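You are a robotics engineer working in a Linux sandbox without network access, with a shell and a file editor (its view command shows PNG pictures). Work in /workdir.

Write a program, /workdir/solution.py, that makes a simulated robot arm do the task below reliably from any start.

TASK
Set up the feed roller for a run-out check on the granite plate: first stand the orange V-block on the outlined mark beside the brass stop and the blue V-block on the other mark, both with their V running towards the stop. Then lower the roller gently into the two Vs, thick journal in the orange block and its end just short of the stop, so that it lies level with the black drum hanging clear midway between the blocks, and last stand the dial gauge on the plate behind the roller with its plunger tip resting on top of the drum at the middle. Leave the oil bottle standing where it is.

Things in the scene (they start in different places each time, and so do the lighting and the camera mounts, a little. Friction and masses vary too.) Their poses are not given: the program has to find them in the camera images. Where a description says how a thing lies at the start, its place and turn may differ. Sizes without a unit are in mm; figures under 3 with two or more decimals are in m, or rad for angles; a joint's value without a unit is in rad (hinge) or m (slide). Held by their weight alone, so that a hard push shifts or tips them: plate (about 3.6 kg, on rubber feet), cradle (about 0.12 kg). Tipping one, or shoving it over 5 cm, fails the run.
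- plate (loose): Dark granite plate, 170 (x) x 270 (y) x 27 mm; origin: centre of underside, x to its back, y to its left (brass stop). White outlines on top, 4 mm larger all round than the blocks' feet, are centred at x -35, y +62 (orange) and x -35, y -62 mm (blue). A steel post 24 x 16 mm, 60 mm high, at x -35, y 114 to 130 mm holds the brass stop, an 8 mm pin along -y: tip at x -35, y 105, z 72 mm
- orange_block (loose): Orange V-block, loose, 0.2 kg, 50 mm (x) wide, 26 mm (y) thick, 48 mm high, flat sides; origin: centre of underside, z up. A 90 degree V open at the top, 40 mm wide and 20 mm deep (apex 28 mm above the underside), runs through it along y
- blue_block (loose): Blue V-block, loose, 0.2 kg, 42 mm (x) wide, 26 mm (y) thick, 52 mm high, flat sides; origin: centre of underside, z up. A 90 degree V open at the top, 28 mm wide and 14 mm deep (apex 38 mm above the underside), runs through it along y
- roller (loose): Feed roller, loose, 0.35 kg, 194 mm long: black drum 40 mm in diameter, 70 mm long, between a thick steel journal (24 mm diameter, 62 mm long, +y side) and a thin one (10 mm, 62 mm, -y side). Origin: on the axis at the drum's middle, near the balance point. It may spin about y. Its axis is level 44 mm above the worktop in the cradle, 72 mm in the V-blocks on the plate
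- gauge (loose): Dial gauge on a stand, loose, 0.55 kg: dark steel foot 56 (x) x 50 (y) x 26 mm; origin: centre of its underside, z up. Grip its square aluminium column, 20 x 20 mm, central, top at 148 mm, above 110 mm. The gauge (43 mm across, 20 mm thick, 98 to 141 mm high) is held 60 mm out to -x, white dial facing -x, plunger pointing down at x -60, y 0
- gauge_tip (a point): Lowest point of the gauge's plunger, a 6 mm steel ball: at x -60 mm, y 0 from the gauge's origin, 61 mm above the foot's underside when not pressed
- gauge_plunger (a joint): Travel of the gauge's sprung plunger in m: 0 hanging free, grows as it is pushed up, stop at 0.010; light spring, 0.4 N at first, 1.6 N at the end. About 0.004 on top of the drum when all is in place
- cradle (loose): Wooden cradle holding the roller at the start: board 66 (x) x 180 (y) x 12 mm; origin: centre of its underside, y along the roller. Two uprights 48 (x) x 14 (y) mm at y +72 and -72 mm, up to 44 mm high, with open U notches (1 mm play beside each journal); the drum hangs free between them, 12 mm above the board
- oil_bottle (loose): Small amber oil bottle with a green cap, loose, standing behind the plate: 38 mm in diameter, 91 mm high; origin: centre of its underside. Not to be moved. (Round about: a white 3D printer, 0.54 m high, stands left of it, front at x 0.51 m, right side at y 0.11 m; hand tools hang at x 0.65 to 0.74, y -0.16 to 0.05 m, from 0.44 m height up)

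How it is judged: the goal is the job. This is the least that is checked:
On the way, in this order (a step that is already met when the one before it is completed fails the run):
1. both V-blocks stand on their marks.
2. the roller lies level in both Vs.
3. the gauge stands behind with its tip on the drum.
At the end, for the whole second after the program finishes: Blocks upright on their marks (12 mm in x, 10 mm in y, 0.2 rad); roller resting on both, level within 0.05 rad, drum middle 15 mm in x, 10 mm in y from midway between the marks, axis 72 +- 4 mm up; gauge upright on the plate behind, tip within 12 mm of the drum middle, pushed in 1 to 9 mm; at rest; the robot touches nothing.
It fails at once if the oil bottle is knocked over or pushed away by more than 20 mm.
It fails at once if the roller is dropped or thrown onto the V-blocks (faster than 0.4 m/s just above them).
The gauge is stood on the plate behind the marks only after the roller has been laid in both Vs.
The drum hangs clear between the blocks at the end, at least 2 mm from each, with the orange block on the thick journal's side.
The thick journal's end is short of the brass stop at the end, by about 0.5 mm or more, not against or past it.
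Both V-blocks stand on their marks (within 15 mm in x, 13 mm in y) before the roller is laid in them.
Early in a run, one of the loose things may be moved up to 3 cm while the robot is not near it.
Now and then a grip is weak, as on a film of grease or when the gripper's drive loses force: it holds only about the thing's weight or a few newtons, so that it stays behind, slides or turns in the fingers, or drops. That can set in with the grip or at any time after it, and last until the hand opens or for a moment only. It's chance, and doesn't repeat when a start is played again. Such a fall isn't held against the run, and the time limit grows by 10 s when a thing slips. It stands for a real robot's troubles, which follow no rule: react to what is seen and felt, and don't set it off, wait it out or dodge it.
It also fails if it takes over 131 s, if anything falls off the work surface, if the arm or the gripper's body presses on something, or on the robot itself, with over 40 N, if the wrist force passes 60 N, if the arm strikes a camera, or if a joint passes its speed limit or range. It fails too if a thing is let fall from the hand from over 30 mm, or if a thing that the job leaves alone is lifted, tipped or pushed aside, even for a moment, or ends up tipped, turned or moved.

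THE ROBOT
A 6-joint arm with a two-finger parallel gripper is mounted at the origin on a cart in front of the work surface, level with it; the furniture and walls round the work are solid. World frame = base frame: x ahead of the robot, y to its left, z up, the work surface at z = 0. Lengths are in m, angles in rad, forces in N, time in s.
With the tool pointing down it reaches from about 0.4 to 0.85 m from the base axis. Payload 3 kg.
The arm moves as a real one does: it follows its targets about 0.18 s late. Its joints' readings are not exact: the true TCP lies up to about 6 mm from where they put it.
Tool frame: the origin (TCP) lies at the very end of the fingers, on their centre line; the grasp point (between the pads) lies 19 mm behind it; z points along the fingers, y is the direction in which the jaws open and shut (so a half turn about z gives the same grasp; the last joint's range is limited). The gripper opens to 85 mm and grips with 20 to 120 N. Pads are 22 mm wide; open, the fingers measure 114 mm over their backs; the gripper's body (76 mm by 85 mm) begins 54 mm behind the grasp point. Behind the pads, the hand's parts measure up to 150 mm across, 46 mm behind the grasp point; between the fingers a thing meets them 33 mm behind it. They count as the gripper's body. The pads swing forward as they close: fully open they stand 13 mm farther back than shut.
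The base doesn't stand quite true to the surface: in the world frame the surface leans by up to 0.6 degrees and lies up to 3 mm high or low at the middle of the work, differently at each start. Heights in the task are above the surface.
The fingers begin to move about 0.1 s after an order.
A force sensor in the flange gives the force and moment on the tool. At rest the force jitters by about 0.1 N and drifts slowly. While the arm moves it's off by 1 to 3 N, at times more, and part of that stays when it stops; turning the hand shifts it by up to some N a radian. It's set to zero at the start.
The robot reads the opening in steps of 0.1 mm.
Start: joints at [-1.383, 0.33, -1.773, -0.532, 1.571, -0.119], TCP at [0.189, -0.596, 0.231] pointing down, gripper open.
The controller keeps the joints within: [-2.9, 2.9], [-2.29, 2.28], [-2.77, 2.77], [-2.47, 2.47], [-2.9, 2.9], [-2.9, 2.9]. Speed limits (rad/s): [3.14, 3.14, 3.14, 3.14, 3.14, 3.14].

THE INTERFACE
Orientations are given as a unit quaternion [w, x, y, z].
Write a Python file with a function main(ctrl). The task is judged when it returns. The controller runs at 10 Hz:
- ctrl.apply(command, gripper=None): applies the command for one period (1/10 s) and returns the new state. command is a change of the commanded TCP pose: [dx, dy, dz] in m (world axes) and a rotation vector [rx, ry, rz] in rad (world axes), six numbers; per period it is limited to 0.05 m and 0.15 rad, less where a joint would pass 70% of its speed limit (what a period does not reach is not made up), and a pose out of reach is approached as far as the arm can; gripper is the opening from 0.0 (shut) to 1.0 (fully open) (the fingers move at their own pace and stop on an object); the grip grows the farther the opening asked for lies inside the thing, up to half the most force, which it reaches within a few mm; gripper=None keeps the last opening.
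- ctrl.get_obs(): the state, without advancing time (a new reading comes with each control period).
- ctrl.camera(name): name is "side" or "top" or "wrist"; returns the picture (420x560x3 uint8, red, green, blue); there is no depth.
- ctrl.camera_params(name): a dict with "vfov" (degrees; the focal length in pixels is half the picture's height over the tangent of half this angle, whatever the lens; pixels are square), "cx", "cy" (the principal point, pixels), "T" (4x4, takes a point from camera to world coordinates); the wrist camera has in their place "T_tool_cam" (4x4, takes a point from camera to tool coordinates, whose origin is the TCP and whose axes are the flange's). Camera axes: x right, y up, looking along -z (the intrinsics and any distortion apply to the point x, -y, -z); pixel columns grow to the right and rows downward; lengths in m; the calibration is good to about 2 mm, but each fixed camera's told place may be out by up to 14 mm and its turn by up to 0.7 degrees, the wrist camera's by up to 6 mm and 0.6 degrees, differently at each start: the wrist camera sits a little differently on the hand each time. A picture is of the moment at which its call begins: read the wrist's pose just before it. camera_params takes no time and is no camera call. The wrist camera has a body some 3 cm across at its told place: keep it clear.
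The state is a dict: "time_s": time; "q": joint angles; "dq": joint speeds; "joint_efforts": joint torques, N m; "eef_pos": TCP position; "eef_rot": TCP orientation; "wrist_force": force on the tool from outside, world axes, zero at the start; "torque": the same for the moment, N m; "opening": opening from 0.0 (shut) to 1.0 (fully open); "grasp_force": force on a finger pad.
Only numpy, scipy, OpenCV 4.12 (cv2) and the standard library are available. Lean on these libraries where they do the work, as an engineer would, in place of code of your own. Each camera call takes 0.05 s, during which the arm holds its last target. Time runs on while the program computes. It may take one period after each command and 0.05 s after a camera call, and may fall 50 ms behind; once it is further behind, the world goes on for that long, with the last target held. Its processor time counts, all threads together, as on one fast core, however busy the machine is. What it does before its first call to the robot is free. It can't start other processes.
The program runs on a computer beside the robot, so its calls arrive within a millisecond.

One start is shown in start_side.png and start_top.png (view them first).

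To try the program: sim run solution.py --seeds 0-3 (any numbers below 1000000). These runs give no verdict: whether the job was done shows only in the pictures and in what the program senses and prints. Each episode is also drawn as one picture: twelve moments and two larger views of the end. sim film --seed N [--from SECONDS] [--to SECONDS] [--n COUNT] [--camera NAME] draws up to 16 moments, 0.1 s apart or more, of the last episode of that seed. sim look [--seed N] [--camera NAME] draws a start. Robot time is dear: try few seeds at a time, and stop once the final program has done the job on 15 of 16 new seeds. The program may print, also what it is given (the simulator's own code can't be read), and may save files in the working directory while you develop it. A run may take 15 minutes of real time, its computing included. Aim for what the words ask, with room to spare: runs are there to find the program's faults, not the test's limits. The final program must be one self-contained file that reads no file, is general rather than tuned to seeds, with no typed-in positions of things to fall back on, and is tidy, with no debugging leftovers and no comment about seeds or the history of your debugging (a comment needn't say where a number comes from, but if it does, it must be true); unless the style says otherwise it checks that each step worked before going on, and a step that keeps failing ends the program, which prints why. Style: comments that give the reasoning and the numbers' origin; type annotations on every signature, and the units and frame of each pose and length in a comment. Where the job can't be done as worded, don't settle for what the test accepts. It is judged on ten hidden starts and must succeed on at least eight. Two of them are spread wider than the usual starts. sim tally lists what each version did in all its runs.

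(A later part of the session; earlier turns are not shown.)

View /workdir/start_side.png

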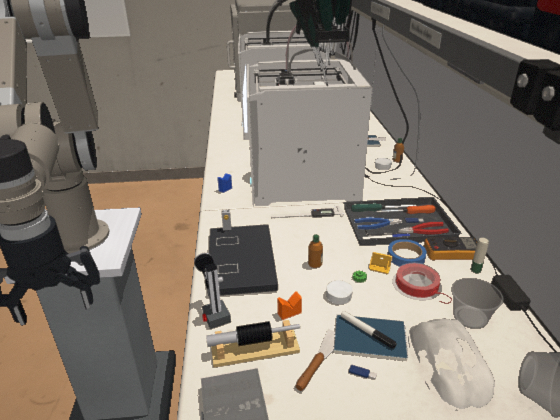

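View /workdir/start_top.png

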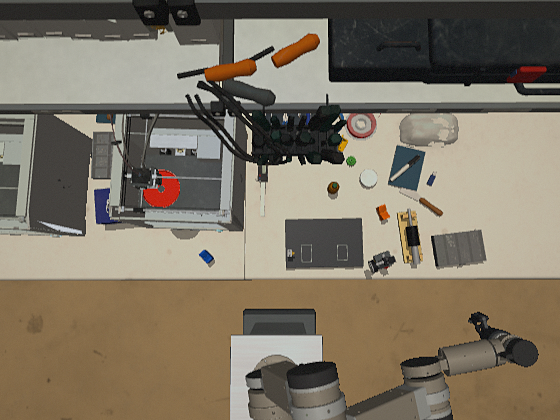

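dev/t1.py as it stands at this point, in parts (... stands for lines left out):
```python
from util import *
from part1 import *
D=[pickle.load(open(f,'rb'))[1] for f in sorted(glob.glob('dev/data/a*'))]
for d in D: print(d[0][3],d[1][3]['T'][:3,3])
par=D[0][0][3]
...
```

```bash
cd /workdir; python3 - <<'E'
s=open('dev/part1.py').read()
def rep(a,b):
    global s
    assert s.count(a)==1,a
    s=s.replace(a,b)
rep('''    """Fingers, their links and the gripper's body at an opening (mm), tool frame."""
    half, tip = opening / 2, -pad_setback(opening)
    parts = [box((-38, 38), (-43, 43), (-162, -73))]
''','''    """Fingers and their links at an opening (mm), tool frame."""
    half, tip = opening / 2, -pad_setback(opening)
    parts = []
''')
rep('''    return parts

''','''    return parts


@lru_cache(maxsize=None)
def hand_points(opening: int) -> Array:
    """Points (m, tool frame) over the fingers, body, wrist and camera at an opening (mm)."""
    fingers = hand_parts(opening)
    bulk = [box((-38, 38), (-43, 43), (-162, -73)), rod(2, (0, 0, 0), [(-285, 45), (-162, 45)], sides=12),
            box((59, 99), (-11, 29), (-162, -122))]  # the camera, with room for its uncertain place
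    return np.vstack([part.edge_samples(10 * MM)[:, :3] for part in fingers]
                     + [part.edge_samples(20 * MM)[:, :3] for part in bulk]
                     + [part.face_samples(18 * MM)[:, :3] for part in fingers + bulk]
                     + [part.corners for part in fingers + bulk])

''')
rep('''                rod(2, (0, 0, 0), [(74, 9), (91, 9)], "green")])
''','''                rod(2, (0, 0, 0), [(74, 9), (91, 9)], "green")])
# The fully open pads (tool frame): black rubber on a grey backing.
PADS = Shape([box((-11, 11), (side * inner, side * outer), (-50.5, -13.3), colour) for side in (-1, 1)
              for inner, outer, colour in ((42.5, 44.2, "black"), (44.5, 49.2, ""))], 1.5 * MM)
# The printer and the hanging tools (world frame), extended away from the work.
FURNITURE = Shape([box((510, 900), (110, 600), (0, 540)), box((650, 740), (-160, 50), (440, 800))], 0.1)
''')
rep('"orange": tint(18, 11, 0.62)','"orange": tint(17, 12, 0.55)')
rep('tint(222, 16, 0.5)','tint(225, 20, 0.38)')
rep('''                 samples: int, others: Sequence[tuple[Shape, Array]] = ()) -> Array:
    """How well (0..1) edges and colours agree with the pose shifted by each world offset (m)."""
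    blind = 0.3  # what an unseen sample scores: more than a miss, far less than a hit
''','''                 samples: int, others: Sequence[tuple[Shape, Array]] = (), blind: float = 1.0) -> Array:
    """How well (0..1) edges and colours agree with the pose shifted by each world offset (m).

    A sample out of sight scores 0.3, between a miss and a hit, and has the weight `blind`."""
''')
rep('''    edge_score = np.where(free[index], response, blind).sum(1) / max(len(edges), 1)
    colour_score = np.zeros(len(offsets))
    for colour in set(shape.skin_colour[skin]):
        chosen = skin[shape.skin_colour[skin] == colour]
        index = view.index(moved(pose, shape.skin[chosen, :3]).astype(np.float32) + offsets)
        colour_score += np.where(free[index], view.colours[colour].ravel()[index], blind).sum(1) / len(skin)
    return np.sqrt(edge_score * colour_score)
''','''    edge_score = mean(response, index)
    index = view.index(moved(pose, shape.skin[skin, :3]).astype(np.float32) + offsets)
    response = np.zeros(index.shape, np.float32)
    for colour in set(shape.skin_colour[skin]):
        chosen = shape.skin_colour[skin] == colour
        response[:, chosen] = view.colours[colour].ravel()[index[:, chosen]]
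    return np.sqrt(edge_score * mean(response, index))
''')
rep('''    free = view.free.ravel()
''','''
    def mean(values: Array, pixels: Array) -> Array:
        """Weighted mean over the samples of each offset."""
        seen = view.free.ravel()[pixels]
        count = seen.sum(1)
        unseen = blind * (seen.shape[1] - count)
        return ((values * seen).sum(1) + 0.3 * unseen) / np.maximum(count + unseen, 1)

''')
i=s.index('def search(');j=s.index('def grid(')
s=s[:i]+'''def search(view: View, shape: Shape, starts: Sequence[Array], offsets: Array, step: float, freedom: Array,
           others: Sequence[tuple[Shape, Array]] = (), key: tuple[str, Array] | None = None) -> tuple[float, Array]:
    """Best match (score, pose): each start pose is tried at each world offset (m, `step` apart),
    and the best few are refined. A key (colour, point in the shape's frame) speeds up wide searches:
    only places where that point shows that colour are tried."""
    distance = np.linalg.norm(view.eye_in(shift(*offsets.mean(0)) @ starts[0]))
    reach = max(1, round(0.6 * step * view.focal / distance))
    rough = []
    for start in starts:
        tried = offsets
        if key:
            index = view.index(moved(start, key[1]) + offsets)
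            tried = offsets[view.colours[key[0]].ravel()[index] * view.free.ravel()[index] > 0.3]
        if len(tried):
            scores = match_scores(view, shape, start, tried, reach, 100, others)
            rough.append((scores.max(), shift(*tried[scores.argmax()]) @ start))
    if not rough:
        return 0.0, starts[0]
    rough.sort(key=lambda item: -item[0])
    reaches = (2 * reach + 2, 2 * reach + 2, reach + 2, 3, 2)
    here = np.zeros((1, 3))
    best = max((fit_edges(view, shape, pose, freedom, reaches, others) for _, pose in rough[:3]),
               key=lambda pose: match_scores(view, shape, pose, here, 1, 300, others)[0])
    return float(match_scores(view, shape, best, here, 1, 300, others, blind=0.15)[0]), best


'''+s[j:]
open('dev/part1.py','w').write(s)
E
cat > dev/part2.py <<'E'


# ---------------------------------------------------------------- the arm

class Setback(Exception):
    """A step went wrong in a way that another try may cure."""


class GiveUp(Exception):
    """The job can't be finished."""


PERIOD = 0.1
FULL_OPENING = 85  # mm
DOWN = turn(x=np.pi)  # the tool pointing down, its x along the world's
CAMERA_AXES = np.diag([1.0, -1.0, -1.0, 1.0])  # from the told camera axes to View's
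# Link lengths, m, fitted to the arm's own joint and TCP readings.
SHOULDER, UPPER_ARM, FOREARM, SIDE_OFFSET, WRIST_LINK, TOOL_LINK = 0.2755, 0.3619, 0.3148, 0.0742, 0.232, 0.2269
JOINT_RANGE = np.array([2.9, 2.28, 2.77, 2.47, 2.9, 2.9])

# A "station" is a tool pose as six numbers: TCP x, y, z (m, world), the tool's lean from
# straight down (rotation vector x, y in the turned frame) and its turn about the vertical.
# The turn is not wrapped, so a straight line between stations never winds the last joint up.


def station_pose(station: Array) -> Array:
    """The tool pose of a station."""
    return shift(*station[:3]) @ turn(z=station[5]) @ turn(*station[3:5]) @ DOWN


def pose_station(pose: Array) -> Array:
    """The station of a tool pose, its turn within the last joint's range if possible."""
    upright = pose @ DOWN
    yaw = np.arctan2(upright[1, 0] - upright[0, 1], upright[0, 0] + upright[1, 1])
    lean = twist(np.eye(4), turn(z=-yaw) @ upright)[3:5]
    station = np.r_[pose[:3, 3], lean, yaw]
    joints = joints_at(station)
    if joints is not None:
        station[5] += 2 * np.pi * np.round(joints[5] / (2 * np.pi))
    return station


def joints_at(station: Array) -> Array | None:
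    """Joint angles (elbow up) for a station, or None if it is out of reach."""
    pose = station_pose(station)
    wrist = pose[:3, 3] - TOOL_LINK * pose[:3, 2]
    base = np.arctan2(wrist[1], wrist[0]) - np.arcsin(SIDE_OFFSET / max(np.hypot(*wrist[:2]), SIDE_OFFSET))
    plane = turn(z=-base)[:3, :3]
    wrist, axes = plane @ wrist, plane @ pose[:3, :3]
    pitch = np.arctan2(-axes[2, 2], axes[0, 2])
    out, up = wrist[0] - WRIST_LINK * np.sin(pitch), wrist[2] - WRIST_LINK * np.cos(pitch) - SHOULDER
    cosine = (out ** 2 + up ** 2 - UPPER_ARM ** 2 - FOREARM ** 2) / (2 * UPPER_ARM * FOREARM)
    if abs(cosine) > 1 or out < 0:
        return None
    bend = np.arccos(cosine)
    lift = np.arctan2(out, up) - np.arctan2(FOREARM * np.sin(bend), UPPER_ARM + FOREARM * cosine)
    link = np.array([np.sin(pitch), 0, np.cos(pitch)]) @ axes
    spin = np.arctan2(-link[1], link[0])
    spin += 2 * np.pi * np.round((base - station[5] - spin) / (2 * np.pi))
    return np.array([base, lift, -bend, pitch - lift - bend, np.pi / 2 + np.arcsin(axes[1, 2]), spin])


def joint_room(station: Array) -> float:
    """The least distance of any joint from its limit at a station, rad; negative if unreachable."""
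    joints = joints_at(station)
    return -1.0 if joints is None else float((JOINT_RANGE - np.abs(joints)).min())


def travel_time(start: Array, end: Array, speed: float) -> tuple[float, float]:
    """Cruise and ramp times, s, between stations at a speed (m/s); the whole takes their sum."""
    length, angle = np.linalg.norm((end - start)[:3]), np.linalg.norm((end - start)[3:])
    cruise = max(length / speed, angle / 1.35)  # the controller allows 1.5 rad/s
    push = max(length / 0.8, angle / 3.5)  # accelerations of 0.8 m/s^2 and 3.5 rad/s^2
    cruise = max(cruise, np.sqrt(push), PERIOD)
    return cruise, max(push / cruise, PERIOD)


class Arm:
    """Motion, gripping and pictures; keeps track of the commanded station."""

    def __init__(self, ctrl: Any) -> None:
        self.ctrl = ctrl
        self.state = ctrl.get_obs()
        self.station = pose_station(self.pose)
        self.opening_order = float(FULL_OPENING)  # mm
        self.held_width: float | None = None  # mm, while a thing should be in the hand
        self.mount = ctrl.camera_params("wrist")["T_tool_cam"] @ CAMERA_AXES  # camera pose, tool frame

    @property
    def pose(self) -> Array:
        """The measured tool pose."""
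        pose = shift(*self.state["eef_pos"])
        pose[:3, :3] = Rotation.from_quat(self.state["eef_rot"], scalar_first=True).as_matrix()
        return pose

    @property
    def opening(self) -> float:
        """The measured opening, mm."""
        return FULL_OPENING * float(np.clip(self.state["opening"], 0, 1))

    @property
    def force(self) -> Array:
        """The measured wrist force, N, world axes."""
        return np.array(self.state["wrist_force"])

    def step(self, station: Array) -> None:
        """One period towards a station; notices a thing leaving the hand."""
        change = twist(station_pose(self.station), station_pose(station))
        self.state = self.ctrl.apply(change, self.opening_order / FULL_OPENING)
        self.station = station.copy()
        if self.held_width is not None and self.opening < self.held_width - 6:
            raise Setback("it slipped out of the fingers")

    def settle(self) -> None:
        """Wait until the arm has caught up with its target and stands still."""
        for _ in range(12):
            self.step(self.station)
            if np.abs(self.state["dq"]).max() < 0.012:
                break

    def move(self, goal: Array, speed: float = 0.35, force_limit: float = 18.0) -> None:
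        """Straight to a station at up to `speed` (m/s); backs off if the force changes by the limit (N)."""
        start, resting = self.station.copy(), self.force
        if np.abs(goal - start).max() < 1e-4:
            return
        cruise, rise = travel_time(start, goal, speed)
        count = int(np.ceil((cruise + rise) / PERIOD))
        phase = (np.arange(count) + 0.5) / count * (cruise + rise)
        pace = np.minimum(np.minimum(phase, cruise + rise - phase), rise)
        trail = [pose_station(self.pose)] * 3
        for share in np.cumsum(pace) / pace.sum():
            self.step(start + share * (goal - start))
            trail.append(np.r_[self.state["eef_pos"], self.station[3:]])
            if np.linalg.norm(self.force - resting) > force_limit:
                self.step(np.r_[trail[-3][:3], self.station[3:]])
                self.settle()
                raise Setback("the hand ran into something")

    def lower_to_touch(self, goal: Array) -> None:
        """Sink to a station, and if need be a little past it, until the load is borne from below."""
        overtravel = 7 * MM  # covers the error of a height measured by camera
        resting = self.force[2]
        while self.station[2] > goal[2] - overtravel:
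            # Slow at the end, as the arm runs on for about 0.3 s after a touch.
            pace = np.clip(0.25 * (self.station[2] - goal[2] - 3 * MM), 0.9 * MM, 4 * MM)
            self.step(self.station - np.r_[pace * UP, 0, 0, 0])
            if self.force[2] - resting > 4.0:  # above the 1 to 3 N that motion alone shows
                self.step(np.r_[self.station[:2], self.state["eef_pos"][2], self.station[3:]])
                self.step(self.station)
                if self.force[2] - resting > 1.5:
                    return
        self.settle()

    def set_opening(self, opening: float) -> None:
        """Order an opening (mm) and wait until the fingers have stopped."""
        self.opening_order = opening
        self.step(self.station)
        for _ in range(12):
            before = self.opening
            self.step(self.station)
            if abs(self.opening - before) < 0.3:
                break

    def wrist_view(self) -> View:
        """A wrist picture with the fingers masked out."""
        self.state = self.ctrl.get_obs()
        view = View(self.ctrl.camera("wrist"), self.ctrl.camera_params("wrist"), self.pose @ self.mount)
        view.mask_out(hand_parts(round(self.opening)), self.pose)
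        return view

    def fixed_view(self, name: str) -> View:
        """A picture from the top or the side camera."""
        params = self.ctrl.camera_params(name)
        return View(self.ctrl.camera(name), params, params["T"] @ CAMERA_AXES)

    def calibrate_mount(self) -> None:
        """Correct the wrist camera's told place (up to 6 mm out) by where it sees the open pads."""
        view = View(self.ctrl.camera("wrist"), self.ctrl.camera_params("wrist"), self.mount)
        span = (-9 * MM, 9 * MM)
        score, pads = search(view, PADS, [shift(z=z * MM) for z in (-5, 0, 5)], grid(span, span, MM), MM,
                             np.diag([4 * MM] * 3 + [0.003, 0.003, 0.006]))
        if score > 0.45:
            self.mount = np.linalg.inv(pads) @ self.mount
        else:
            print("the pads were not recognised; the wrist camera's told place is used")


# ---------------------------------------------------------------- the things

@dataclass(frozen=True)
class Grasp:
    """A way to hold a thing."""
    tool: Array  # tool pose in the thing's frame
    width: float  # mm between the pads
    cost: float  # how much less it is liked than the best, in seconds of travel

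    @property
    def opening(self) -> int:
        """Opening on the way in and out, mm: 8 mm of play on each side."""
        return round(self.width) + 16


def grasp(point: Sequence[float], yaw: float, width: float, cost: float,
          pitch: float = 0.0, roll: float = 0.0, back: float = 0.0) -> Grasp:
    """Grasp from above about a point (mm, thing's frame), turned by yaw, leaning by pitch about
    the jaws' axis or by roll across it (rad), and drawn back along the fingers (mm)."""
    tool = shift(*np.multiply(point, MM)) @ turn(z=yaw) @ turn(roll, pitch) @ DOWN @ shift(z=(19 - back) * MM)
    return Grasp(tool, width, cost + 4 * (abs(pitch) + abs(roll)) + 0.1 * back)


def block_grasps(width: float) -> list[Grasp]:
    """Across the thickness or the width (mm); the steep ones serve to right a fallen block."""
    leans = [(0, 0), (0, 6), (0.3, 0), (-0.3, 0)] + list(product((0.8, -0.8, 1.0, -1.0), (0, 9, 16)))
    return [grasp((0, 0, 31), quarter * np.pi / 2, (26, width)[quarter % 2], 0.5 * (quarter % 2), pitch, back=back)
            for quarter in range(4) for pitch, back in leans]


def roller_grasps() -> list[Grasp]:
    """Across the drum at the balance point, leaning if a neighbour is in the way."""
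    leans = [(0, 0, 3), (0, 0, 9), (0.3, 0, 5), (-0.3, 0, 5), (0, 0.25, 5), (0, -0.25, 5), (0, 0.5, 10), (0, -0.5, 10)]
    return [grasp((0, 0, 0), side * np.pi / 2, 40, 0, *lean) for side in (-1, 1) for lean in leans]


def gauge_grasps() -> list[Grasp]:
    """On the column above 110 mm, by choice with the dial beside the fingers, not behind one."""
    return [grasp((0, 0, 133), quarter * np.pi / 2, 20, 1.0 * (quarter % 2), pitch)
            for quarter in range(4) for pitch in (0, 0.25, -0.25, 0.8, -0.8)]


def lying(shape: Shape, x: float = 0.0, y: float = 0.0) -> Array:
    """The shape tipped by a rotation vector (rad) and laid on z = 0, centred over the origin."""
    corners = moved(turn(x, y), shape.corners)
    middle = (corners.min(0) + corners.max(0)) / 2
    return shift(-middle[0], -middle[1], -corners[:, 2].min()) @ turn(x, y)


@dataclass(eq=False)
class Thing:
    """A loose thing and what is known of it."""
    name: str
    shape: Shape
    key: tuple[str, Array]  # a colour, and a point (m, own frame) that shows it from any side
    yaws: Array  # the turns worth trying when its turn is unknown
    rests: list[Array]  # how it can rest on a surface at z = 0; the first is how it starts
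    grasps: Sequence[Grasp] = ()
    pose: Array | None = None
    seen_close: bool = False  # whether the pose comes from the wrist camera


def make_things() -> list[Thing]:
    """Plate, orange block, blue block, roller, cradle, gauge and bottle, not yet located."""
    half, full = np.arange(0, np.pi, 0.26), np.arange(0, 2 * np.pi, 0.131)
    upright, quarter = np.eye(4), np.pi / 2
    blocks = [Thing(f"{colour} block", shape, (colour, 14 * MM * UP), half,
                    [upright, lying(shape, quarter), lying(shape, -quarter), lying(shape, y=quarter),
                     lying(shape, y=-quarter), lying(shape, np.pi)], block_grasps(width))
              for colour, shape, width in (("orange", ORANGE, 50), ("blue", BLUE, 42))]
    return [Thing("plate", PLATE, ("dark", np.array([0.04, 0, 0.027])), np.arange(-0.8, 0.81, 0.1), [upright]),
            *blocks,
            Thing("roller", ROLLER, ("black", np.zeros(3)), full, [shift(z=0.044), shift(z=0.02)], roller_grasps()),
            Thing("cradle", CRADLE, ("wood", np.zeros(3)), full, [upright]),
            Thing("gauge", GAUGE, ("black", np.array([-0.06, 0, 0.12])), full,
                  [upright, lying(GAUGE, quarter), lying(GAUGE, -quarter), lying(GAUGE, y=quarter + 0.15)],
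                  gauge_grasps()),
            Thing("oil bottle", BOTTLE, ("green", 83 * MM * UP), np.zeros(1), [upright])]


# ---------------------------------------------------------------- the scene

WORK_X, WORK_Y = (0.30, 0.76), (-0.58, 0.40)  # m: the part of the bench that is searched
GOOD_MATCH, FAIR_MATCH = 0.72, 0.55  # true matches score 0.7 to 0.95, chance ones under about 0.5
# One-sigma errors (world twists) of a first guess at a thing that rests on a surface.
FLAT = np.diag([0.02, 0.02, 0, 0, 0, 0.3])
RESTING = np.diag([0.02, 0.02, 3 * MM, 0.006, 0.006, 0.3])
ASKEW = np.diag([0.02, 0.02, 0.01, 0.15, 0.15, 0.3])


class Scene:
    """Where the things are, kept up to date from pictures."""

    def __init__(self) -> None:
        self.things = make_things()
        self.plate, self.orange, self.blue, self.roller, self.cradle, self.gauge, self.bottle = self.things

    def others(self, thing: Thing | None) -> list[tuple[Shape, Array]]:
        """Shape and pose of every located thing but this one."""
        return [(other.shape, other.pose) for other in self.things if other is not thing and other.pose is not None]

    def in_plate(self, pose: Array) -> Array:
        """A pose in the plate's frame."""
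        return np.linalg.inv(self.plate.pose) @ pose

    def over_plate(self, points: Array) -> Array:
        """Which world points lie over the plate."""
        return (np.abs(moved(np.linalg.inv(self.plate.pose), points)[:, :2]) < (0.085, 0.135)).all(1)

    def survey(self, views: Sequence[View]) -> None:
        """First rough poses, from the first fixed camera that shows each thing well."""
        for thing in self.things:
            if thing is self.cradle:
                thing.pose = shift(z=-0.044) @ self.roller.pose
                continue
            step = 0.012 if thing is self.plate else 0.005
            places = grid(WORK_X, WORK_Y, step)
            places = places[FURNITURE.distances(places + 0.01 * UP).min(1) > 0]
            if thing is not self.plate:
                places = places[~self.over_plate(places)]
            starts = [turn(z=yaw) @ thing.rests[0] for yaw in thing.yaws]
            best = FAIR_MATCH - 0.1
            for view in views:
                score, pose = search(view, thing.shape, starts, places, step, FLAT, key=thing.key)
                if score > best:
                    best, thing.pose = score, pose
                if best > GOOD_MATCH - 0.07:
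                    break
            if thing.pose is None and thing is not self.bottle:
                raise GiveUp(f"the {thing.name} can't be found")

    def share_seen(self, thing: Thing, view: View) -> float:
        """The share of a thing's edges that should be in plain sight."""
        points = moved(thing.pose, thing.shape.edges[thing.shape.visible_edges(view.eye_in(thing.pose), 120), :3])
        seen = view.sees(points)
        return float((~hidden(view, points[seen], self.screens(thing, view))).sum() / len(points))

    def screens(self, thing: Thing, view: View) -> list[tuple[Shape, Array]]:
        """The other things that hide some of this one."""
        points = moved(thing.pose, thinned(thing.shape.edges, 60)[:, :3])
        return [other for other in self.others(thing) if hidden(view, points, [other]).any()]

    def track(self, thing: Thing, view: View) -> bool:
        """Find a thing near where it was last known, in a wrist view; tells whether it was found."""
        share = self.share_seen(thing, view)
        if share < 0.4:
            return False
        screens = self.screens(thing, view)
        score, pose = 0.0, thing.pose
        if thing.seen_close:
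            near = (-6 * MM, 6 * MM)
            score, pose = search(view, thing.shape, [pose], grid(near, near, 2 * MM), 2 * MM, RESTING, screens)
        if score < GOOD_MATCH:
            # Covers the fixed cameras' error (14 mm and 0.7 degrees) or a thing moved by 30 mm.
            far = (-0.048, 0.048)
            yaws = np.arange(-0.4, 0.41, 0.1) if len(thing.yaws) > 1 else [0.0]
            starts = [twisted(thing.pose, np.r_[0, 0, 0, 0, 0, yaw]) for yaw in yaws]
            wide = search(view, thing.shape, starts, grid(far, far, 4 * MM), 4 * MM, RESTING, screens)
            if wide[0] > score + 0.08:
                score, pose = wide
        if score < FAIR_MATCH:
            return False
        change = np.linalg.norm(pose[:3, 3] - thing.pose[:3, 3])
        # A glimpse of part of a thing doesn't replace a good measurement that it agrees with.
        if share > 0.65 or not thing.seen_close or (change > 5 * MM and score > GOOD_MATCH):
            thing.pose, thing.seen_close = pose, True
        return True

    def update(self, view: View, skip: Thing | None = None) -> set[Thing]:
        """Track all things in a wrist view, tall ones first as they hide the others."""
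        order = (self.gauge, self.bottle, self.roller, self.orange, self.blue, self.plate, self.cradle)
        return {thing for thing in order if thing is not skip and thing.pose is not None and self.track(thing, view)}

    def recover(self, thing: Thing, view: View, x: Sequence[float], y: Sequence[float], close: bool) -> bool:
        """Look for a thing, lying any way up, within world ranges (m); tells whether it was found."""
        places = grid(x, y, 5 * MM)
        places[:, 2] = self.plate.pose[2, 3] + 0.027 * self.over_plate(places)
        best = (0.0, thing.pose)
        for rest in thing.rests:
            starts = [turn(z=yaw) @ rest for yaw in thing.yaws]
            found = search(view, thing.shape, starts, places, 5 * MM, RESTING if close else FLAT, key=thing.key)
            best = max(best, found, key=lambda item: item[0])
            if best[0] > 0.85:
                break
        if close and 0 < best[0] < 0.85:  # it may lean on something
            askew = search(view, thing.shape, [best[1]], grid((-0.01, 0.01), (-0.01, 0.01), 4 * MM), 4 * MM, ASKEW)
            if askew[0] > best[0] + 0.05:
                best = askew
        if best[0] < FAIR_MATCH + 0.07:
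            return False
        thing.pose, thing.seen_close = best[1], close
        return True

    def clearance(self, points: Array, skip: Thing | None) -> float:
        """The least distance (m, at most 0.05) of world points from the furniture and other things."""
        least = min(0.05, FURNITURE.distances(points).min() - 8 * MM)  # its place is only roughly given
        for shape, pose in self.others(skip):
            corners = moved(pose, shape.corners)
            near = points[((points > corners.min(0) - 0.05) & (points < corners.max(0) + 0.05)).all(1)]
            if len(near):
                least = min(least, shape.distances((near - pose[:3, 3]) @ pose[:3, :3]).min())
        return float(least)


# ---------------------------------------------------------------- planning

APPROACH = 0.05  # m along the fingers, on the way into and out of a grasp
LOOK_HEIGHT = 0.20  # m: the TCP clears the gauge (148 mm) and the camera takes in the whole plate


def drawn_back(station: Array, distance: float) -> Array:
    """The station moved back along the fingers, m."""
    return np.r_[station[:3] - distance * station_pose(station)[:3, 2], station[3:]]


def at_height(station: Array, height: float) -> Array:
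    """The station at another world height, m."""
    return np.r_[station[:2], height, station[3:]]


def crowding(room: float, wanted: float) -> float:
    """Cost, in seconds of travel, of having less room than wanted (both m); 30 s at none."""
    return 30 * max(0.0, 1 - room / wanted) ** 2


def station_cost(scene: Scene, station: Array, opening: int, thing: Thing) -> float:
    """Cost of gripping or releasing a thing at a station; infinite if it can't be done."""
    way = [station, drawn_back(station, APPROACH / 2), drawn_back(station, APPROACH)]
    joints = min(joint_room(point) for point in way)
    if joints < 0.01:
        return np.inf
    points = np.vstack([moved(station_pose(point), hand_points(opening)) for point in way])
    room = min(scene.clearance(points, thing), points[:, 2].min() - scene.plate.pose[2, 3] + 2 * MM)
    return crowding(room, 12 * MM) + crowding(joints, 0.15) / 3 if room > 1.5 * MM else np.inf


def choose_grasp(scene: Scene, thing: Thing, goals: Sequence[Array], now: Array) -> tuple[Grasp, int]:
    """The grasp, and the index of the goal pose, with the most room and the least turning."""
    options = []
    for hold, (index, goal) in product(thing.grasps, enumerate(goals)):
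        pick, place = thing.pose @ hold.tool, goal @ hold.tool
        if max(pick[2, 2], place[2, 2]) < -0.5:  # the hand leans by 60 degrees at the most
            pick, place = pose_station(pick), pose_station(place)
            turning = (abs(pick[5] - now[5]) + abs(place[5] - pick[5])) / 1.35
            options.append((hold.cost + 0.6 * turning, hold, index, pick, place))
    best, choice = np.inf, None
    for cost, hold, index, pick, place in sorted(options, key=lambda option: option[0]):
        if cost >= best:
            break
        if thing.shape.distances(moved(hold.tool, hand_points(hold.opening))).min() < 2 * MM:
            continue
        cost += station_cost(scene, pick, hold.opening, thing)
        if cost < best:
            cost += station_cost(scene, place, hold.opening, thing)
        if cost < best:
            best, choice = cost, (hold, index)
    if choice is None:
        raise Setback("no grasp has room")
    return choice


def choose_route(scene: Scene, start: Array, end: Array, body: Array, cargo: Thing | None,
                 lowest: float) -> list[Array]:
    """Stations that lead up from start and across to above end, at or above the height `lowest` (m).

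    `body` holds the points (m, tool frame) that must stay clear. Low routes are preferred,
    above all with a cargo, so that a thing that slips has only a short way to fall."""
    across = np.r_[np.cross(UP, (end - start)[:3]), 0, 0, 0]
    across /= max(np.linalg.norm(across), 1e-6)
    options = []
    for rise, detour in product(np.arange(0, 0.21, 0.015), (0, 0.05, -0.05, 0.1, -0.1, 0.16, -0.16)):
        corners = [start, (start + end) / 2 + detour * across, end] if detour else [start, end]
        # The empty hand may slope between the two heights; a cargo is carried level.
        corners = [at_height(corner, lowest + rise if cargo else max(corner[2], lowest + rise)) for corner in corners]
        if detour and corners[1][0] < WORK_X[0] + 0.09:  # stay over the bench
            continue
        time = sum(sum(travel_time(a, b, 0.3)) for a, b in zip(corners, corners[1:]))
        options.append((time + rise * (60 if cargo else 8), corners))
    best, choice = np.inf, None
    for cost, corners in sorted(options, key=lambda option: option[0]):
        if cost >= best:
            break
        stations = [a + (b - a) * share for a, b in zip(corners, corners[1:]) for share in np.linspace(
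            0, 1, 2 + int(np.linalg.norm((b - a)[:3]) / 0.025 + np.linalg.norm((b - a)[3:]) / 0.2))]
        points = np.vstack([moved(station_pose(station), body) for station in stations])
        room = min(scene.clearance(points, cargo), points[:, 2].min() - scene.plate.pose[2, 3])
        if room < 4 * MM or cost + crowding(room, 0.016) >= best or min(map(joint_room, stations)) < 0.02:
            continue
        # 16 mm is enough underneath; at the sides 36 mm is wanted, as a thing may have been moved.
        cost += crowding(room, 0.016) + crowding(scene.clearance(points + 0.02 * UP, cargo), 0.036) / 2
        if cost < best:
            best, choice = cost, corners
    if choice is None:
        raise Setback("no route has room")
    return choice


def choose_lookout(scene: Scene, target: Array, yaw: float) -> Array:
    """A station from which the wrist camera sees a world point (m) well, near a given turn."""
    height = max(LOOK_HEIGHT, target[2] + 0.155)
    options = []
    for extra, ahead, aside in product(np.arange(-4, 5) * np.pi / 6, (0.02, 0.06, 0.11), (0, 0.06, -0.06)):
        place = target - moved(turn(z=yaw + extra), np.array([ahead, aside, 0]))
        options.append((abs(extra) + 12 * (ahead + abs(aside)), np.r_[place[:2], height, 0, 0, yaw + extra]))
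    for _, station in sorted(options, key=lambda option: option[0]):
        points = moved(station_pose(station), hand_points(FULL_OPENING))
        if joint_room(station) > 0.12 and scene.clearance(points, None) > 0.025:
            return station
    raise Setback("no place to look from")


# ---------------------------------------------------------------- the job

TIME_LIMIT = 131.0
TRIES = 5  # for each thing
PLATE_TOP, AXIS_HEIGHT, GAUGE_REACH = 0.027, 0.072, 0.060  # m, from the task


def middle(thing: Thing) -> Array:
    """The centre of a thing's bounding box, m, world."""
    corners = moved(thing.pose, thing.shape.corners)
    return (corners.min(0) + corners.max(0)) / 2


class Job:
    """The steps of the task and their checks."""

    def __init__(self, ctrl: Any, scene: Scene) -> None:
        self.arm = Arm(ctrl)
        self.scene = scene

    def report(self, text: str) -> None:
        """Print a line with the time."""
        print(f"{self.arm.state['time_s']:5.1f} s  {text}")

    # ---- looking

    def travel(self, station: Array, lowest: float) -> None:
        """Take the empty hand to a station, crossing at or above a height (m)."""
        body = hand_points(round(max(self.arm.opening_order, self.arm.opening)))
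        for corner in choose_route(self.scene, self.arm.station, station, body, None, lowest):
            self.arm.move(corner)
        self.arm.move(station)

    def look_at(self, target: Array, yaw: float | None = None) -> tuple[View, set[Thing]]:
        """Look down at a world point (m); returns the view and the things found in it."""
        self.arm.opening_order = FULL_OPENING
        station = choose_lookout(self.scene, target, self.arm.station[5] if yaw is None else yaw)
        self.travel(station, min(self.arm.station[2], station[2]))
        self.arm.settle()
        view = self.arm.wrist_view()
        return view, self.scene.update(view)

    def locate(self, thing: Thing, yaw: float | None = None) -> None:
        """Measure a thing with the wrist camera, searching for it if it is not where it was."""
        if thing in self.look_at(middle(thing), yaw)[1]:
            return
        self.search_for(thing)

    def search_for(self, thing: Thing) -> None:
        """Find a thing that has fallen or strayed: close by first, then with the fixed cameras."""
        for last in (False, True):
            x, y, _ = target = middle(thing)
            thing.pose, guess = None, thing.pose
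            view, _ = self.look_at(np.r_[x, y, min(target[2], 0.08)])
            thing.pose = guess
            if self.scene.recover(thing, view, (x - 0.14, x + 0.14), (y - 0.14, y + 0.14), close=True):
                self.scene.update(view, skip=thing)
                return
            if last:
                break
            aside = np.r_[0.33, -0.52, 0.26, 0, 0, np.clip(self.arm.station[5], -3, 1)]  # out of the cameras' way
            self.travel(aside, LOOK_HEIGHT)
            if not any(self.scene.recover(thing, self.arm.fixed_view(name), WORK_X, WORK_Y, close=False)
                       for name in ("top", "side")):
                break
        raise Setback(f"the {thing.name} can't be found")

    def measure_held(self, thing: Thing, held: Array) -> Array:
        """The held thing's pose in the tool frame, checked by camera, as it may have slid or turned."""
        view, tool = self.arm.wrist_view(), self.arm.pose
        x, y, z = tool[:3, :3].T
        expected = tool @ held
        # Between the pads it can only slide in their plane and turn about the jaws' axis.
        pivot = moved(tool, -0.019 * UP)
        swing = np.r_[np.cross(y, expected[:3, 3] - pivot), y]
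        freedom = np.array([np.r_[4 * MM * x, 0, 0, 0], np.r_[4 * MM * z, 0, 0, 0], 0.05 * swing,
                            np.r_[0.5 * MM * y, 0, 0, 0], np.r_[0, 0, 0, 0.005 * z]])
        slides = grid((-3 * MM, 3 * MM), (-3 * MM, 3 * MM), 1.5 * MM)[:, :2] @ np.array([x, z])
        score, pose = search(view, thing.shape, [expected], slides, 1.5 * MM, freedom)
        if score < GOOD_MATCH:
            slides = grid((-0.021, 0.021), (-0.006, 0.03), 3 * MM)[:, :2] @ np.array([x, z])
            starts = [shift(*pivot) @ turn(*angle * y) @ shift(*-pivot) @ expected for angle in np.arange(-0.8, 0.81, 0.08)]
            wide = search(view, thing.shape, starts, slides, 3 * MM, freedom)
            if wide[0] > max(score + 0.1, FAIR_MATCH):
                score, pose = wide
        thing.pose = pose if score > FAIR_MATCH else expected
        view.mask_out(thing.shape.parts, thing.pose)
        self.scene.update(view, skip=thing)
        return np.linalg.inv(tool) @ thing.pose

    # ---- where things belong

    def goals(self, thing: Thing) -> list[Array]:
        """The equally good final poses of a thing, from the latest measurements."""
        scene = self.scene
        if thing is scene.roller:
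            # In line with the two Vs and midway between them, but never nearer than 6 mm to the stop.
            orange, blue = (scene.in_plate(block.pose)[:3, 3] for block in (scene.orange, scene.blue))
            x, y, _ = (orange + blue) / 2
            skew = np.arctan2(blue[0] - orange[0], orange[1] - blue[1])
            return [scene.plate.pose @ shift(x, min(y, 2 * MM), AXIS_HEIGHT) @ turn(z=skew)]
        if thing is scene.gauge:
            x, y, _ = scene.in_plate(scene.roller.pose)[:3, 3]
            return [scene.plate.pose @ shift(x + GAUGE_REACH, y, PLATE_TOP)]
        spot = scene.plate.pose @ shift(-0.035, 0.062 if thing is scene.orange else -0.062, PLATE_TOP)
        return [spot, spot @ turn(z=np.pi)]

    def error(self, thing: Thing) -> Array:
        """How far a thing is from its goal: x, y, z (m, plate axes), lean and turn (rad)."""
        pose = self.scene.in_plate(thing.pose)
        goal = min((self.scene.in_plate(goal) for goal in self.goals(thing)), key=lambda goal: -goal[:3, 1] @ pose[:3, 1])
        point = np.array([-GAUGE_REACH, 0, 0]) if thing is self.scene.gauge else np.zeros(3)
        lean = abs(np.arcsin(pose[2, 1])) if thing is self.scene.roller else np.arccos(min(pose[2, 2], 1))
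        return np.r_[moved(pose, point) - moved(goal, point), lean, heading(np.linalg.inv(goal) @ pose)]

    def in_place(self, thing: Thing, slack: float = 1.0) -> bool:
        """Whether a thing is within about half the task's tolerances, times `slack`."""
        return bool((np.abs(self.error(thing)) < slack * np.array([5 * MM, 4.5 * MM, 6 * MM, 0.06, 0.09])).all())

    # ---- handling

    def pick(self, thing: Thing, goals: Callable[[], list[Array]]) -> tuple[Grasp, int]:
        """Measure a thing from above and grip it; returns the grasp and the index of its goal."""
        arm, scene = self.arm, self.scene
        try:
            # Looking with the hand turned as for the grasp cancels most of the camera's error.
            yaw = pose_station(thing.pose @ choose_grasp(scene, thing, goals(), arm.station)[0].tool)[5]
        except Setback:
            yaw = None
        self.locate(thing, yaw)
        hold, index = choose_grasp(scene, thing, goals(), arm.station)
        arm.opening_order = hold.opening
        station = pose_station(thing.pose @ hold.tool)
        ready = drawn_back(station, APPROACH)
        self.travel(ready, ready[2])
        arm.move(station, 0.07, 10.0)
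        arm.settle()
        arm.set_opening(0)
        if abs(arm.opening - hold.width) > 4:
            raise Setback(f"the fingers closed to {arm.opening:.0f} mm instead of {hold.width:.0f} mm")
        arm.held_width = hold.width
        return hold, index

    def transfer(self, thing: Thing, goals: Callable[[], list[Array]]) -> None:
        """Take a thing to one of its goal poses, set it down and withdraw the hand."""
        arm, scene = self.arm, self.scene
        hold, index = self.pick(thing, goals)
        held = np.linalg.inv(hold.tool)  # the thing's pose in the tool frame
        try:
            arm.move(at_height(arm.station, arm.station[2] + 0.012), 0.06)
            arm.settle()
            held = self.measure_held(thing, held)
            goal = pose_station(goals()[index] @ np.linalg.inv(held))
            cargo = moved(held, np.vstack([thing.shape.corners, thinned(thing.shape.edges, 200)[:, :3]]))
            body = np.vstack([hand_points(round(hold.width)), cargo])
            for corner in choose_route(scene, arm.station, goal, body, thing, max(arm.station[2], goal[2] + 0.016)):
                arm.move(corner, 0.25)
            arm.settle()
            held = self.measure_held(thing, held)
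            goal = pose_station(goals()[index] @ np.linalg.inv(held))
            if station_cost(scene, goal, hold.opening, thing) == np.inf:
                goal = pose_station(goals()[index] @ hold.tool)
            arm.move(at_height(goal, max(arm.station[2], goal[2] + 0.01)), 0.1)
            arm.settle()
            arm.lower_to_touch(goal)
        finally:
            thing.pose = arm.pose @ held
        self.let_go(hold.opening)

    def let_go(self, opening: float) -> None:
        """Open to a width (mm) and draw the fingers back from the thing."""
        self.arm.held_width = None
        self.arm.set_opening(opening)
        self.arm.move(drawn_back(self.arm.station, APPROACH), 0.2)

    def put(self, thing: Thing, goals: Callable[[], list[Array]]) -> None:
        """One try at moving a thing, ending with a look at where it really is."""
        arm = self.arm
        try:
            self.transfer(thing, goals)
        except Setback as setback:
            self.report(f"{thing.name}: {setback}")
            if arm.held_width is not None and arm.opening > arm.held_width - 6:
                # Still held: put it down where it is rather than let it fall.
                lowest = moved(thing.pose, thing.shape.corners)[:, 2].min() - self.scene.plate.pose[2, 3]
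                arm.lower_to_touch(at_height(arm.station, arm.station[2] - lowest))
            self.let_go(max(arm.opening + 12, 40) if arm.opening_order == 0 else arm.opening_order)
            self.search_for(thing)
            return
        centre = moved(self.scene.plate.pose, np.array([-0.02, 0, PLATE_TOP]))
        target = middle(thing) if thing is self.scene.gauge else (middle(thing) + centre) / 2
        if thing not in self.look_at(target)[1]:
            self.search_for(thing)

    def next_thing(self) -> Thing | None:
        """The first thing in the task's order that is not in place."""
        scene = self.scene
        order = [scene.orange, scene.blue, scene.roller, scene.gauge]
        for number, thing in enumerate(order):
            # Once a later thing rests on it, only a real fault is worth taking things apart for.
            loaded = thing is not scene.gauge and self.in_place(order[max(number + 1, 2)], 1.6)
            if not self.in_place(thing, 1.6 if loaded else 1.0):
                return thing
        return None

    def run(self) -> None:
        """Find the things, then move whichever is next until all are in place."""
        arm, scene = self.arm, self.scene
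        arm.calibrate_mount()
        scene.survey([arm.fixed_view("top"), arm.fixed_view("side")])
        for thing in (scene.roller, scene.bottle, scene.plate, scene.gauge):
            if thing.pose is not None and (thing is scene.plate or not thing.seen_close):
                self.look_at(middle(thing), 0.0 if thing is scene.plate else None)
        tries = dict.fromkeys(scene.things, 0)
        while thing := self.next_thing():
            tries[thing] += 1
            if tries[thing] > TRIES:
                raise GiveUp(f"the {thing.name} is not in place after {TRIES} tries")
            try:
                self.put(thing, lambda: self.goals(thing))
            except Setback as setback:
                self.report(f"{thing.name}: {setback}")
                continue
            x, y, z, lean, skew = self.error(thing)
            self.report(f"{thing.name} is off its goal by x {x / MM:.1f}, y {y / MM:.1f}, z {z / MM:.1f} mm, "
                        f"lean {lean:.3f}, turn {skew:.3f} rad")
        self.report("done: blocks, roller and gauge are in place")


def main(ctrl: Any) -> None:
    """Do the job, or print why not."""
    scene = Scene()
    try:
        Job(ctrl, scene).run()
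    except (GiveUp, Setback) as failure:
        print(f"stopped: {failure}")
E
cat > dev/rec.py <<'E'

# ======== development recorder
import pickle as _pk, os as _os, time as _t, hashlib as _h, traceback as _tb
_main=main; _EV=[]; _LOG=[]; _IM=[]
class _Rec:
    def __init__(s,c): s.c=c; s.o=None
    def apply(s,c,g=None):
        o=s.c.apply(c,g); _LOG.append((np.array(c),g,o)); s.o=o; return o
    def get_obs(s): s.o=s.c.get_obs(); return s.o
    def camera(s,n):
        im=s.c.camera(n); _IM.append((n,s.o,im,s.c.camera_params(n))); return im
    def camera_params(s,n): return s.c.camera_params(n)
_search=search
def search(view,shape,starts,offsets,*a,**k):
    r=_search(view,shape,starts,offsets,*a,**k)
    name=[n for n in ('PLATE','ORANGE','BLUE','ROLLER','GAUGE','CRADLE','BOTTLE','PADS') if globals()[n] is shape][0]
    _EV.append(('search',[i for i,x in enumerate(_IM) if x[2] is view.image][0],name,r[0],r[1],view.camera,len(starts),starts[0])); return r
def _wrap(cls,n):
    f=getattr(cls,n)
    def g(*a,**k):
        _EV.append(('call',_LOG[-1][2]['time_s'] if _LOG else 0,n,[getattr(x,'name','') for x in a[1:2]])); return f(*a,**k)
    setattr(cls,n,g)
for _n in ('pick','let_go','search_for','measure_held','look_at'): _wrap(Job,_n)
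_wrap(Arm,'lower_to_touch')
def main(ctrl):
    try: _main(_Rec(ctrl))
    except Exception: _tb.print_exc(); print(_tb.format_exc())
    finally:
        tag=_h.md5(_IM[1][3]['T'].tobytes()).hexdigest()[:5]; print('tag',tag)
        _pk.dump((_LOG,_IM,_EV),open(f'/workdir/dev/data/r_{tag}.pkl','wb'))
E
cat > dev/build.sh <<'E'
cd /workdir; cat dev/part1.py dev/part2.py > solution.py; cat solution.py dev/rec.py > dev/run.py
E
sh dev/build.sh
cat > dev/t4.py <<'E'
from util import *
sys.path.insert(0,'/workdir')
from solution import *
log,sh=pickle.load(open(sorted(glob.glob('dev/data/a*'))[0],'rb'))
print(max(np.abs(joints_at(pose_station(tool(l[2])))-l[2]['q']).max() for l in log), len(hand_points(40)))
D=[pickle.load(open(f,'rb'))[1] for f in sorted(glob.glob('dev/data/a*'))]
pt,ps=D[0][0][3],D[0][1][3]
class A: station=np.r_[.45,-.1,.2,0,0,0]
for s in range(24):
    sc=Scene();t=time.process_time()
    vs=[View(cv2.imread(f'dev/looks/{n}_{s}.png')[...,::-1].copy(),p,p['T']@FLIP) for n,p in (('top',pt),('side',ps))]
    sc.survey(vs); msg=f'{s} {time.process_time()-t:.1f}s '+' '.join(f'{x.pose[0,3]:.2f},{x.pose[1,3]:.2f}' if x.pose is not None else 'NONE' for x in sc.things)
    j=Job.__new__(Job);j.scene=sc
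    for th in (sc.orange,sc.blue,sc.roller,sc.gauge):
        t=time.process_time()
        try:
            h,i=choose_grasp(sc,th,j.goals(th),A.station); a=pose_station(th.pose@h.tool); b=pose_station(j.goals(th)[i]@h.tool)
            body=np.vstack([hand_points(round(h.width)),moved(np.linalg.inv(h.tool),np.vstack([th.shape.corners,thinned(th.shape.edges,200)[:,:3]]))])
            t1=time.process_time()
            r=choose_route(sc,a,b,body,th,max(a[2]+.012,b[2]+.016))
            msg+=f' | w{h.width:.0f} c{h.cost:.1f} {station_cost(sc,a,h.opening,th):.1f}/{station_cost(sc,b,h.opening,th):.1f} h{1000*(r[0][2]-a[2]):.0f} n{len(r)} {t1-t:.2f},{time.process_time()-t1:.2f}s'
        except Setback as e: msg+=f' | {e}'
        th.pose=j.goals(th)[0]
    print(msg)
E
OMP_NUM_THREADS=1 python3 dev/t4.py
```

```text
0.00021301837846671168 886
0 1.2s 0.47,-0.09 0.39,-0.30 0.37,0.26 0.44,-0.42 0.44,-0.42 0.57,-0.30 0.65,-0.16 | w50 c0.5 0.0/0.0 h43 n2 0.05,0.01s | w26 c0.0 0.0/0.0 h88 n2 0.04,0.36s | w40 c0.3 0.0/0.0 h74 n2 0.01,0.12s | w20 c0.0 0.0/0.0 h88 n2 0.02,0.24s
1 1.0s 0.46,-0.08 0.41,0.16 0.63,-0.25 0.51,-0.45 0.51,-0.45 0.47,-0.32 0.67,-0.19 | w50 c0.5 0.0/0.0 h103 n2 0.03,0.16s | w42 c0.5 0.0/0.0 h43 n2 0.04,0.01s | w40 c0.9 0.6/0.0 h149 n2 0.01,0.37s | w20 c0.0 0.0/0.0 h103 n3 0.01,0.22s
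2 1.1s 0.48,-0.08 0.42,-0.31 0.52,-0.29 0.49,-0.41 0.49,-0.41 0.76,0.04 0.64,-0.20 | w50 c0.5 0.0/0.0 h43 n2 0.04,0.01s | w26 c0.0 0.0/0.0 h43 n2 0.03,0.01s | w40 c0.3 0.0/0.0 h74 n2 0.01,0.11s | no grasp has room
3 1.1s 0.48,-0.15 0.62,-0.30 0.55,-0.41 0.49,-0.47 0.49,-0.47 0.41,0.18 0.70,-0.23 | w50 c0.5 0.0/0.0 h43 n2 0.03,0.02s | w26 c0.0 0.0/0.0 h43 n2 0.03,0.01s | w40 c0.3 0.0/0.0 h74 n2 0.01,0.10s | w20 c0.0 0.0/0.0 h118 n3 0.01,0.38s
4 1.2s 0.45,-0.16 0.39,0.16 0.59,-0.27 0.45,-0.48 0.45,-0.48 0.46,-0.37 0.66,-0.22 | w50 c0.5 0.0/0.0 h103 n2 0.03,0.08s | w26 c0.0 0.0/0.0 h43 n2 0.03,0.01s | w40 c0.3 0.0/0.0 h149 n2 0.01,0.28s | w20 c0.0 0.0/0.0 h103 n2 0.01,0.30s
5 1.1s 0.54,-0.09 0.38,0.25 0.39,-0.24 0.76,0.01 0.76,0.01 0.60,-0.28 0.70,-0.20 | w50 c0.5 0.0/0.0 h103 n3 0.03,0.27s | w26 c0.0 0.0/0.0 h43 n2 0.03,0.01s | no route has room | w20 c0.0 0.0/0.0 h103 n3 0.01,0.45s
6 1.0s 0.49,-0.07 0.55,-0.37 0.62,-0.25 0.47,-0.46 0.47,-0.46 0.45,0.22 0.71,-0.22 | w50 c0.5 0.0/0.0 h43 n2 0.04,0.10s | w26 c0.0 0.0/0.0 h43 n2 0.03,0.01s | w40 c0.3 0.0/0.0 h74 n2 0.01,0.11s | no route has room
7 1.0s 0.50,-0.10 0.60,-0.29 0.49,-0.29 0.50,-0.45 0.50,-0.45 0.40,0.31 0.67,-0.11 | w50 c0.5 0.0/0.0 h43 n2 0.03,0.01s | w26 c0.0 0.0/0.0 h43 n2 0.03,0.01s | w40 c0.3 0.0/0.0 h74 n2 0.01,0.11s | no route has room
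8 1.1s 0.50,-0.12 0.38,-0.27 0.59,-0.39 0.48,-0.47 0.48,-0.47 0.77,0.02 0.66,-0.19 | w50 c0.5 0.0/0.0 h43 n2 0.03,0.01s | w26 c0.0 0.0/0.0 h43 n2 0.03,0.01s | w40 c0.3 0.0/0.0 h74 n2 0.01,0.11s | no route has room
9 1.0s 0.44,-0.08 0.38,-0.38 0.54,-0.36 0.45,-0.49 0.45,-0.49 0.41,0.20 0.66,-0.21 | w50 c0.5 0.0/1.0 h43 n2 0.05,0.02s | w42 c0.5 0.0/0.0 h43 n2 0.03,0.02s | w40 c0.3 0.0/0.1 h74 n2 0.01,0.10s | no route has room
10 1.0s 0.50,-0.06 0.44,-0.26 0.54,-0.28 0.44,-0.42 0.44,-0.42 0.37,0.25 0.66,-0.15 | w50 c0.5 0.0/0.0 h43 n2 0.03,0.04s | w26 c0.0 0.0/0.0 h43 n2 0.03,0.01s | w40 c0.3 0.0/0.0 h74 n2 0.01,0.11s | no route has room
11 1.3s 0.45,-0.10 0.52,-0.35 0.39,0.18 0.42,-0.46 0.42,-0.46 0.44,-0.30 0.59,-0.19 | w50 c0.5 0.0/0.0 h73 n3 0.03,0.16s | w26 c0.0 0.0/0.0 h103 n2 0.03,0.12s | w40 c0.3 0.0/0.0 h149 n2 0.01,0.31s | w20 c0.0 0.0/0.0 h103 n2 0.01,0.18s
12 1.1s 0.51,-0.11 0.39,0.20 0.59,-0.33 0.46,-0.45 0.46,-0.45 0.47,-0.32 0.69,-0.17 | w50 c0.5 0.0/0.0 h103 n3 0.04,0.11s | w26 c0.0 0.0/0.0 h43 n3 0.03,0.03s | w40 c1.5 3.1/0.0 h149 n2 0.02,0.42s | w20 c0.0 0.0/0.0 h88 n3 0.01,0.24s
13 1.1s 0.48,-0.11 0.57,-0.36 0.40,0.15 0.48,-0.45 0.48,-0.45 0.48,-0.33 0.65,-0.22 | w50 c1.7 0.0/0.0 h103 n3 0.05,0.24s | w26 c0.0 0.0/0.0 h103 n2 0.03,0.18s | w40 c0.3 0.0/0.0 h149 n2 0.01,0.35s | w20 c0.0 0.0/0.0 h103 n2 0.01,0.17s
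14 1.3s 0.47,-0.08 0.44,-0.33 0.53,-0.34 0.47,-0.47 0.47,-0.47 0.41,0.25 0.62,-0.12 | w50 c0.5 0.0/0.0 h43 n2 0.04,0.02s | w26 c0.0 0.0/0.0 h43 n2 0.03,0.01s | w40 c0.3 0.0/0.0 h74 n2 0.01,0.10s | w20 c0.0 0.0/0.0 h118 n3 0.01,0.29s
15 1.0s 0.48,-0.10 0.44,-0.30 0.44,0.23 0.50,-0.47 0.50,-0.47 0.63,-0.26 0.69,-0.21 | w50 c0.5 0.0/0.0 h43 n2 0.03,0.01s | no route has room | w40 c0.3 0.0/0.0 h74 n2 0.01,0.15s | w20 c0.0 0.0/0.0 h88 n3 0.01,0.23s
16 1.0s 0.53,-0.11 0.55,-0.39 0.66,-0.26 0.52,-0.31 0.52,-0.31 0.45,0.17 NONE | w50 c0.5 0.0/0.0 h88 n2 0.03,0.15s | w26 c0.0 0.0/0.0 h43 n2 0.03,0.01s | w40 c0.3 0.0/0.0 h74 n2 0.01,0.11s | no route has room
17 0.9s 0.50,-0.09 0.59,-0.38 0.38,0.20 0.50,-0.45 0.50,-0.45 0.45,-0.29 0.65,-0.18 | w50 c0.5 0.0/0.0 h73 n3 0.03,0.23s | w26 c0.0 0.0/0.0 h103 n2 0.03,0.13s | w40 c0.3 0.0/0.0 h134 n3 0.01,0.32s | w20 c0.0 0.0/0.0 h103 n3 0.01,0.16s
18 1.1s 0.48,-0.06 0.55,-0.40 0.41,0.24 0.47,-0.48 0.47,-0.48 0.45,-0.33 0.61,-0.20 | w50 c3.7 0.0/0.0 h163 n2 0.08,0.60s | no route has room | w40 c0.3 0.0/0.0 h149 n2 0.01,0.37s | w20 c1.0 0.0/0.0 h103 n2 0.01,0.21s
19 1.1s 0.44,-0.08 0.38,0.25 0.65,-0.24 0.51,-0.32 0.51,-0.32 0.38,-0.37 NONE | w50 c0.5 0.0/0.0 h103 n2 0.03,0.09s | w26 c0.0 0.0/0.0 h43 n2 0.03,0.01s | w40 c0.3 0.0/0.0 h74 n2 0.01,0.10s | w20 c1.0 0.0/0.0 h88 n3 0.01,0.20s
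20 1.4s 0.50,-0.10 0.52,-0.29 0.65,-0.23 0.47,-0.41 0.47,-0.41 0.39,0.29 0.70,-0.16 | w50 c0.5 0.0/0.0 h43 n2 0.03,0.01s | w26 c0.0 0.0/0.0 h43 n2 0.03,0.01s | w40 c0.3 0.0/0.0 h74 n2 0.01,0.09s | no route has room
21 1.3s 0.51,-0.11 0.57,-0.34 0.47,-0.34 0.44,-0.47 0.44,-0.47 0.39,0.22 0.76,-0.23 | w50 c0.5 0.0/0.0 h43 n2 0.03,0.01s | w26 c0.0 0.0/0.0 h43 n2 0.03,0.01s | w40 c0.3 0.0/0.0 h74 n2 0.01,0.11s | w20 c0.0 0.0/0.0 h103 n3 0.01,0.58s
22 1.2s 0.45,-0.12 0.37,-0.32 0.35,0.22 0.50,-0.42 0.50,-0.42 0.63,-0.22 NONE | w50 c0.5 0.0/0.0 h43 n2 0.03,0.01s | w42 c0.5 0.2/0.0 h103 n2 0.03,0.12s | w40 c0.3 0.0/0.0 h74 n2 0.01,0.08s | w20 c0.0 0.1/0.0 h43 n3 0.01,0.46s
23 1.0s 0.45,-0.08 0.54,-0.27 0.40,0.18 0.44,-0.42 0.44,-0.42 0.44,-0.30 0.65,-0.09 | w50 c0.5 0.0/0.0 h43 n2 0.03,0.01s | w26 c0.0 0.0/0.0 h103 n2 0.03,0.39s | w40 c0.3 0.0/0.0 h149 n2 0.01,0.28s | w20 c0.0 0.0/0.0 h103 n2 0.01,0.15s
```

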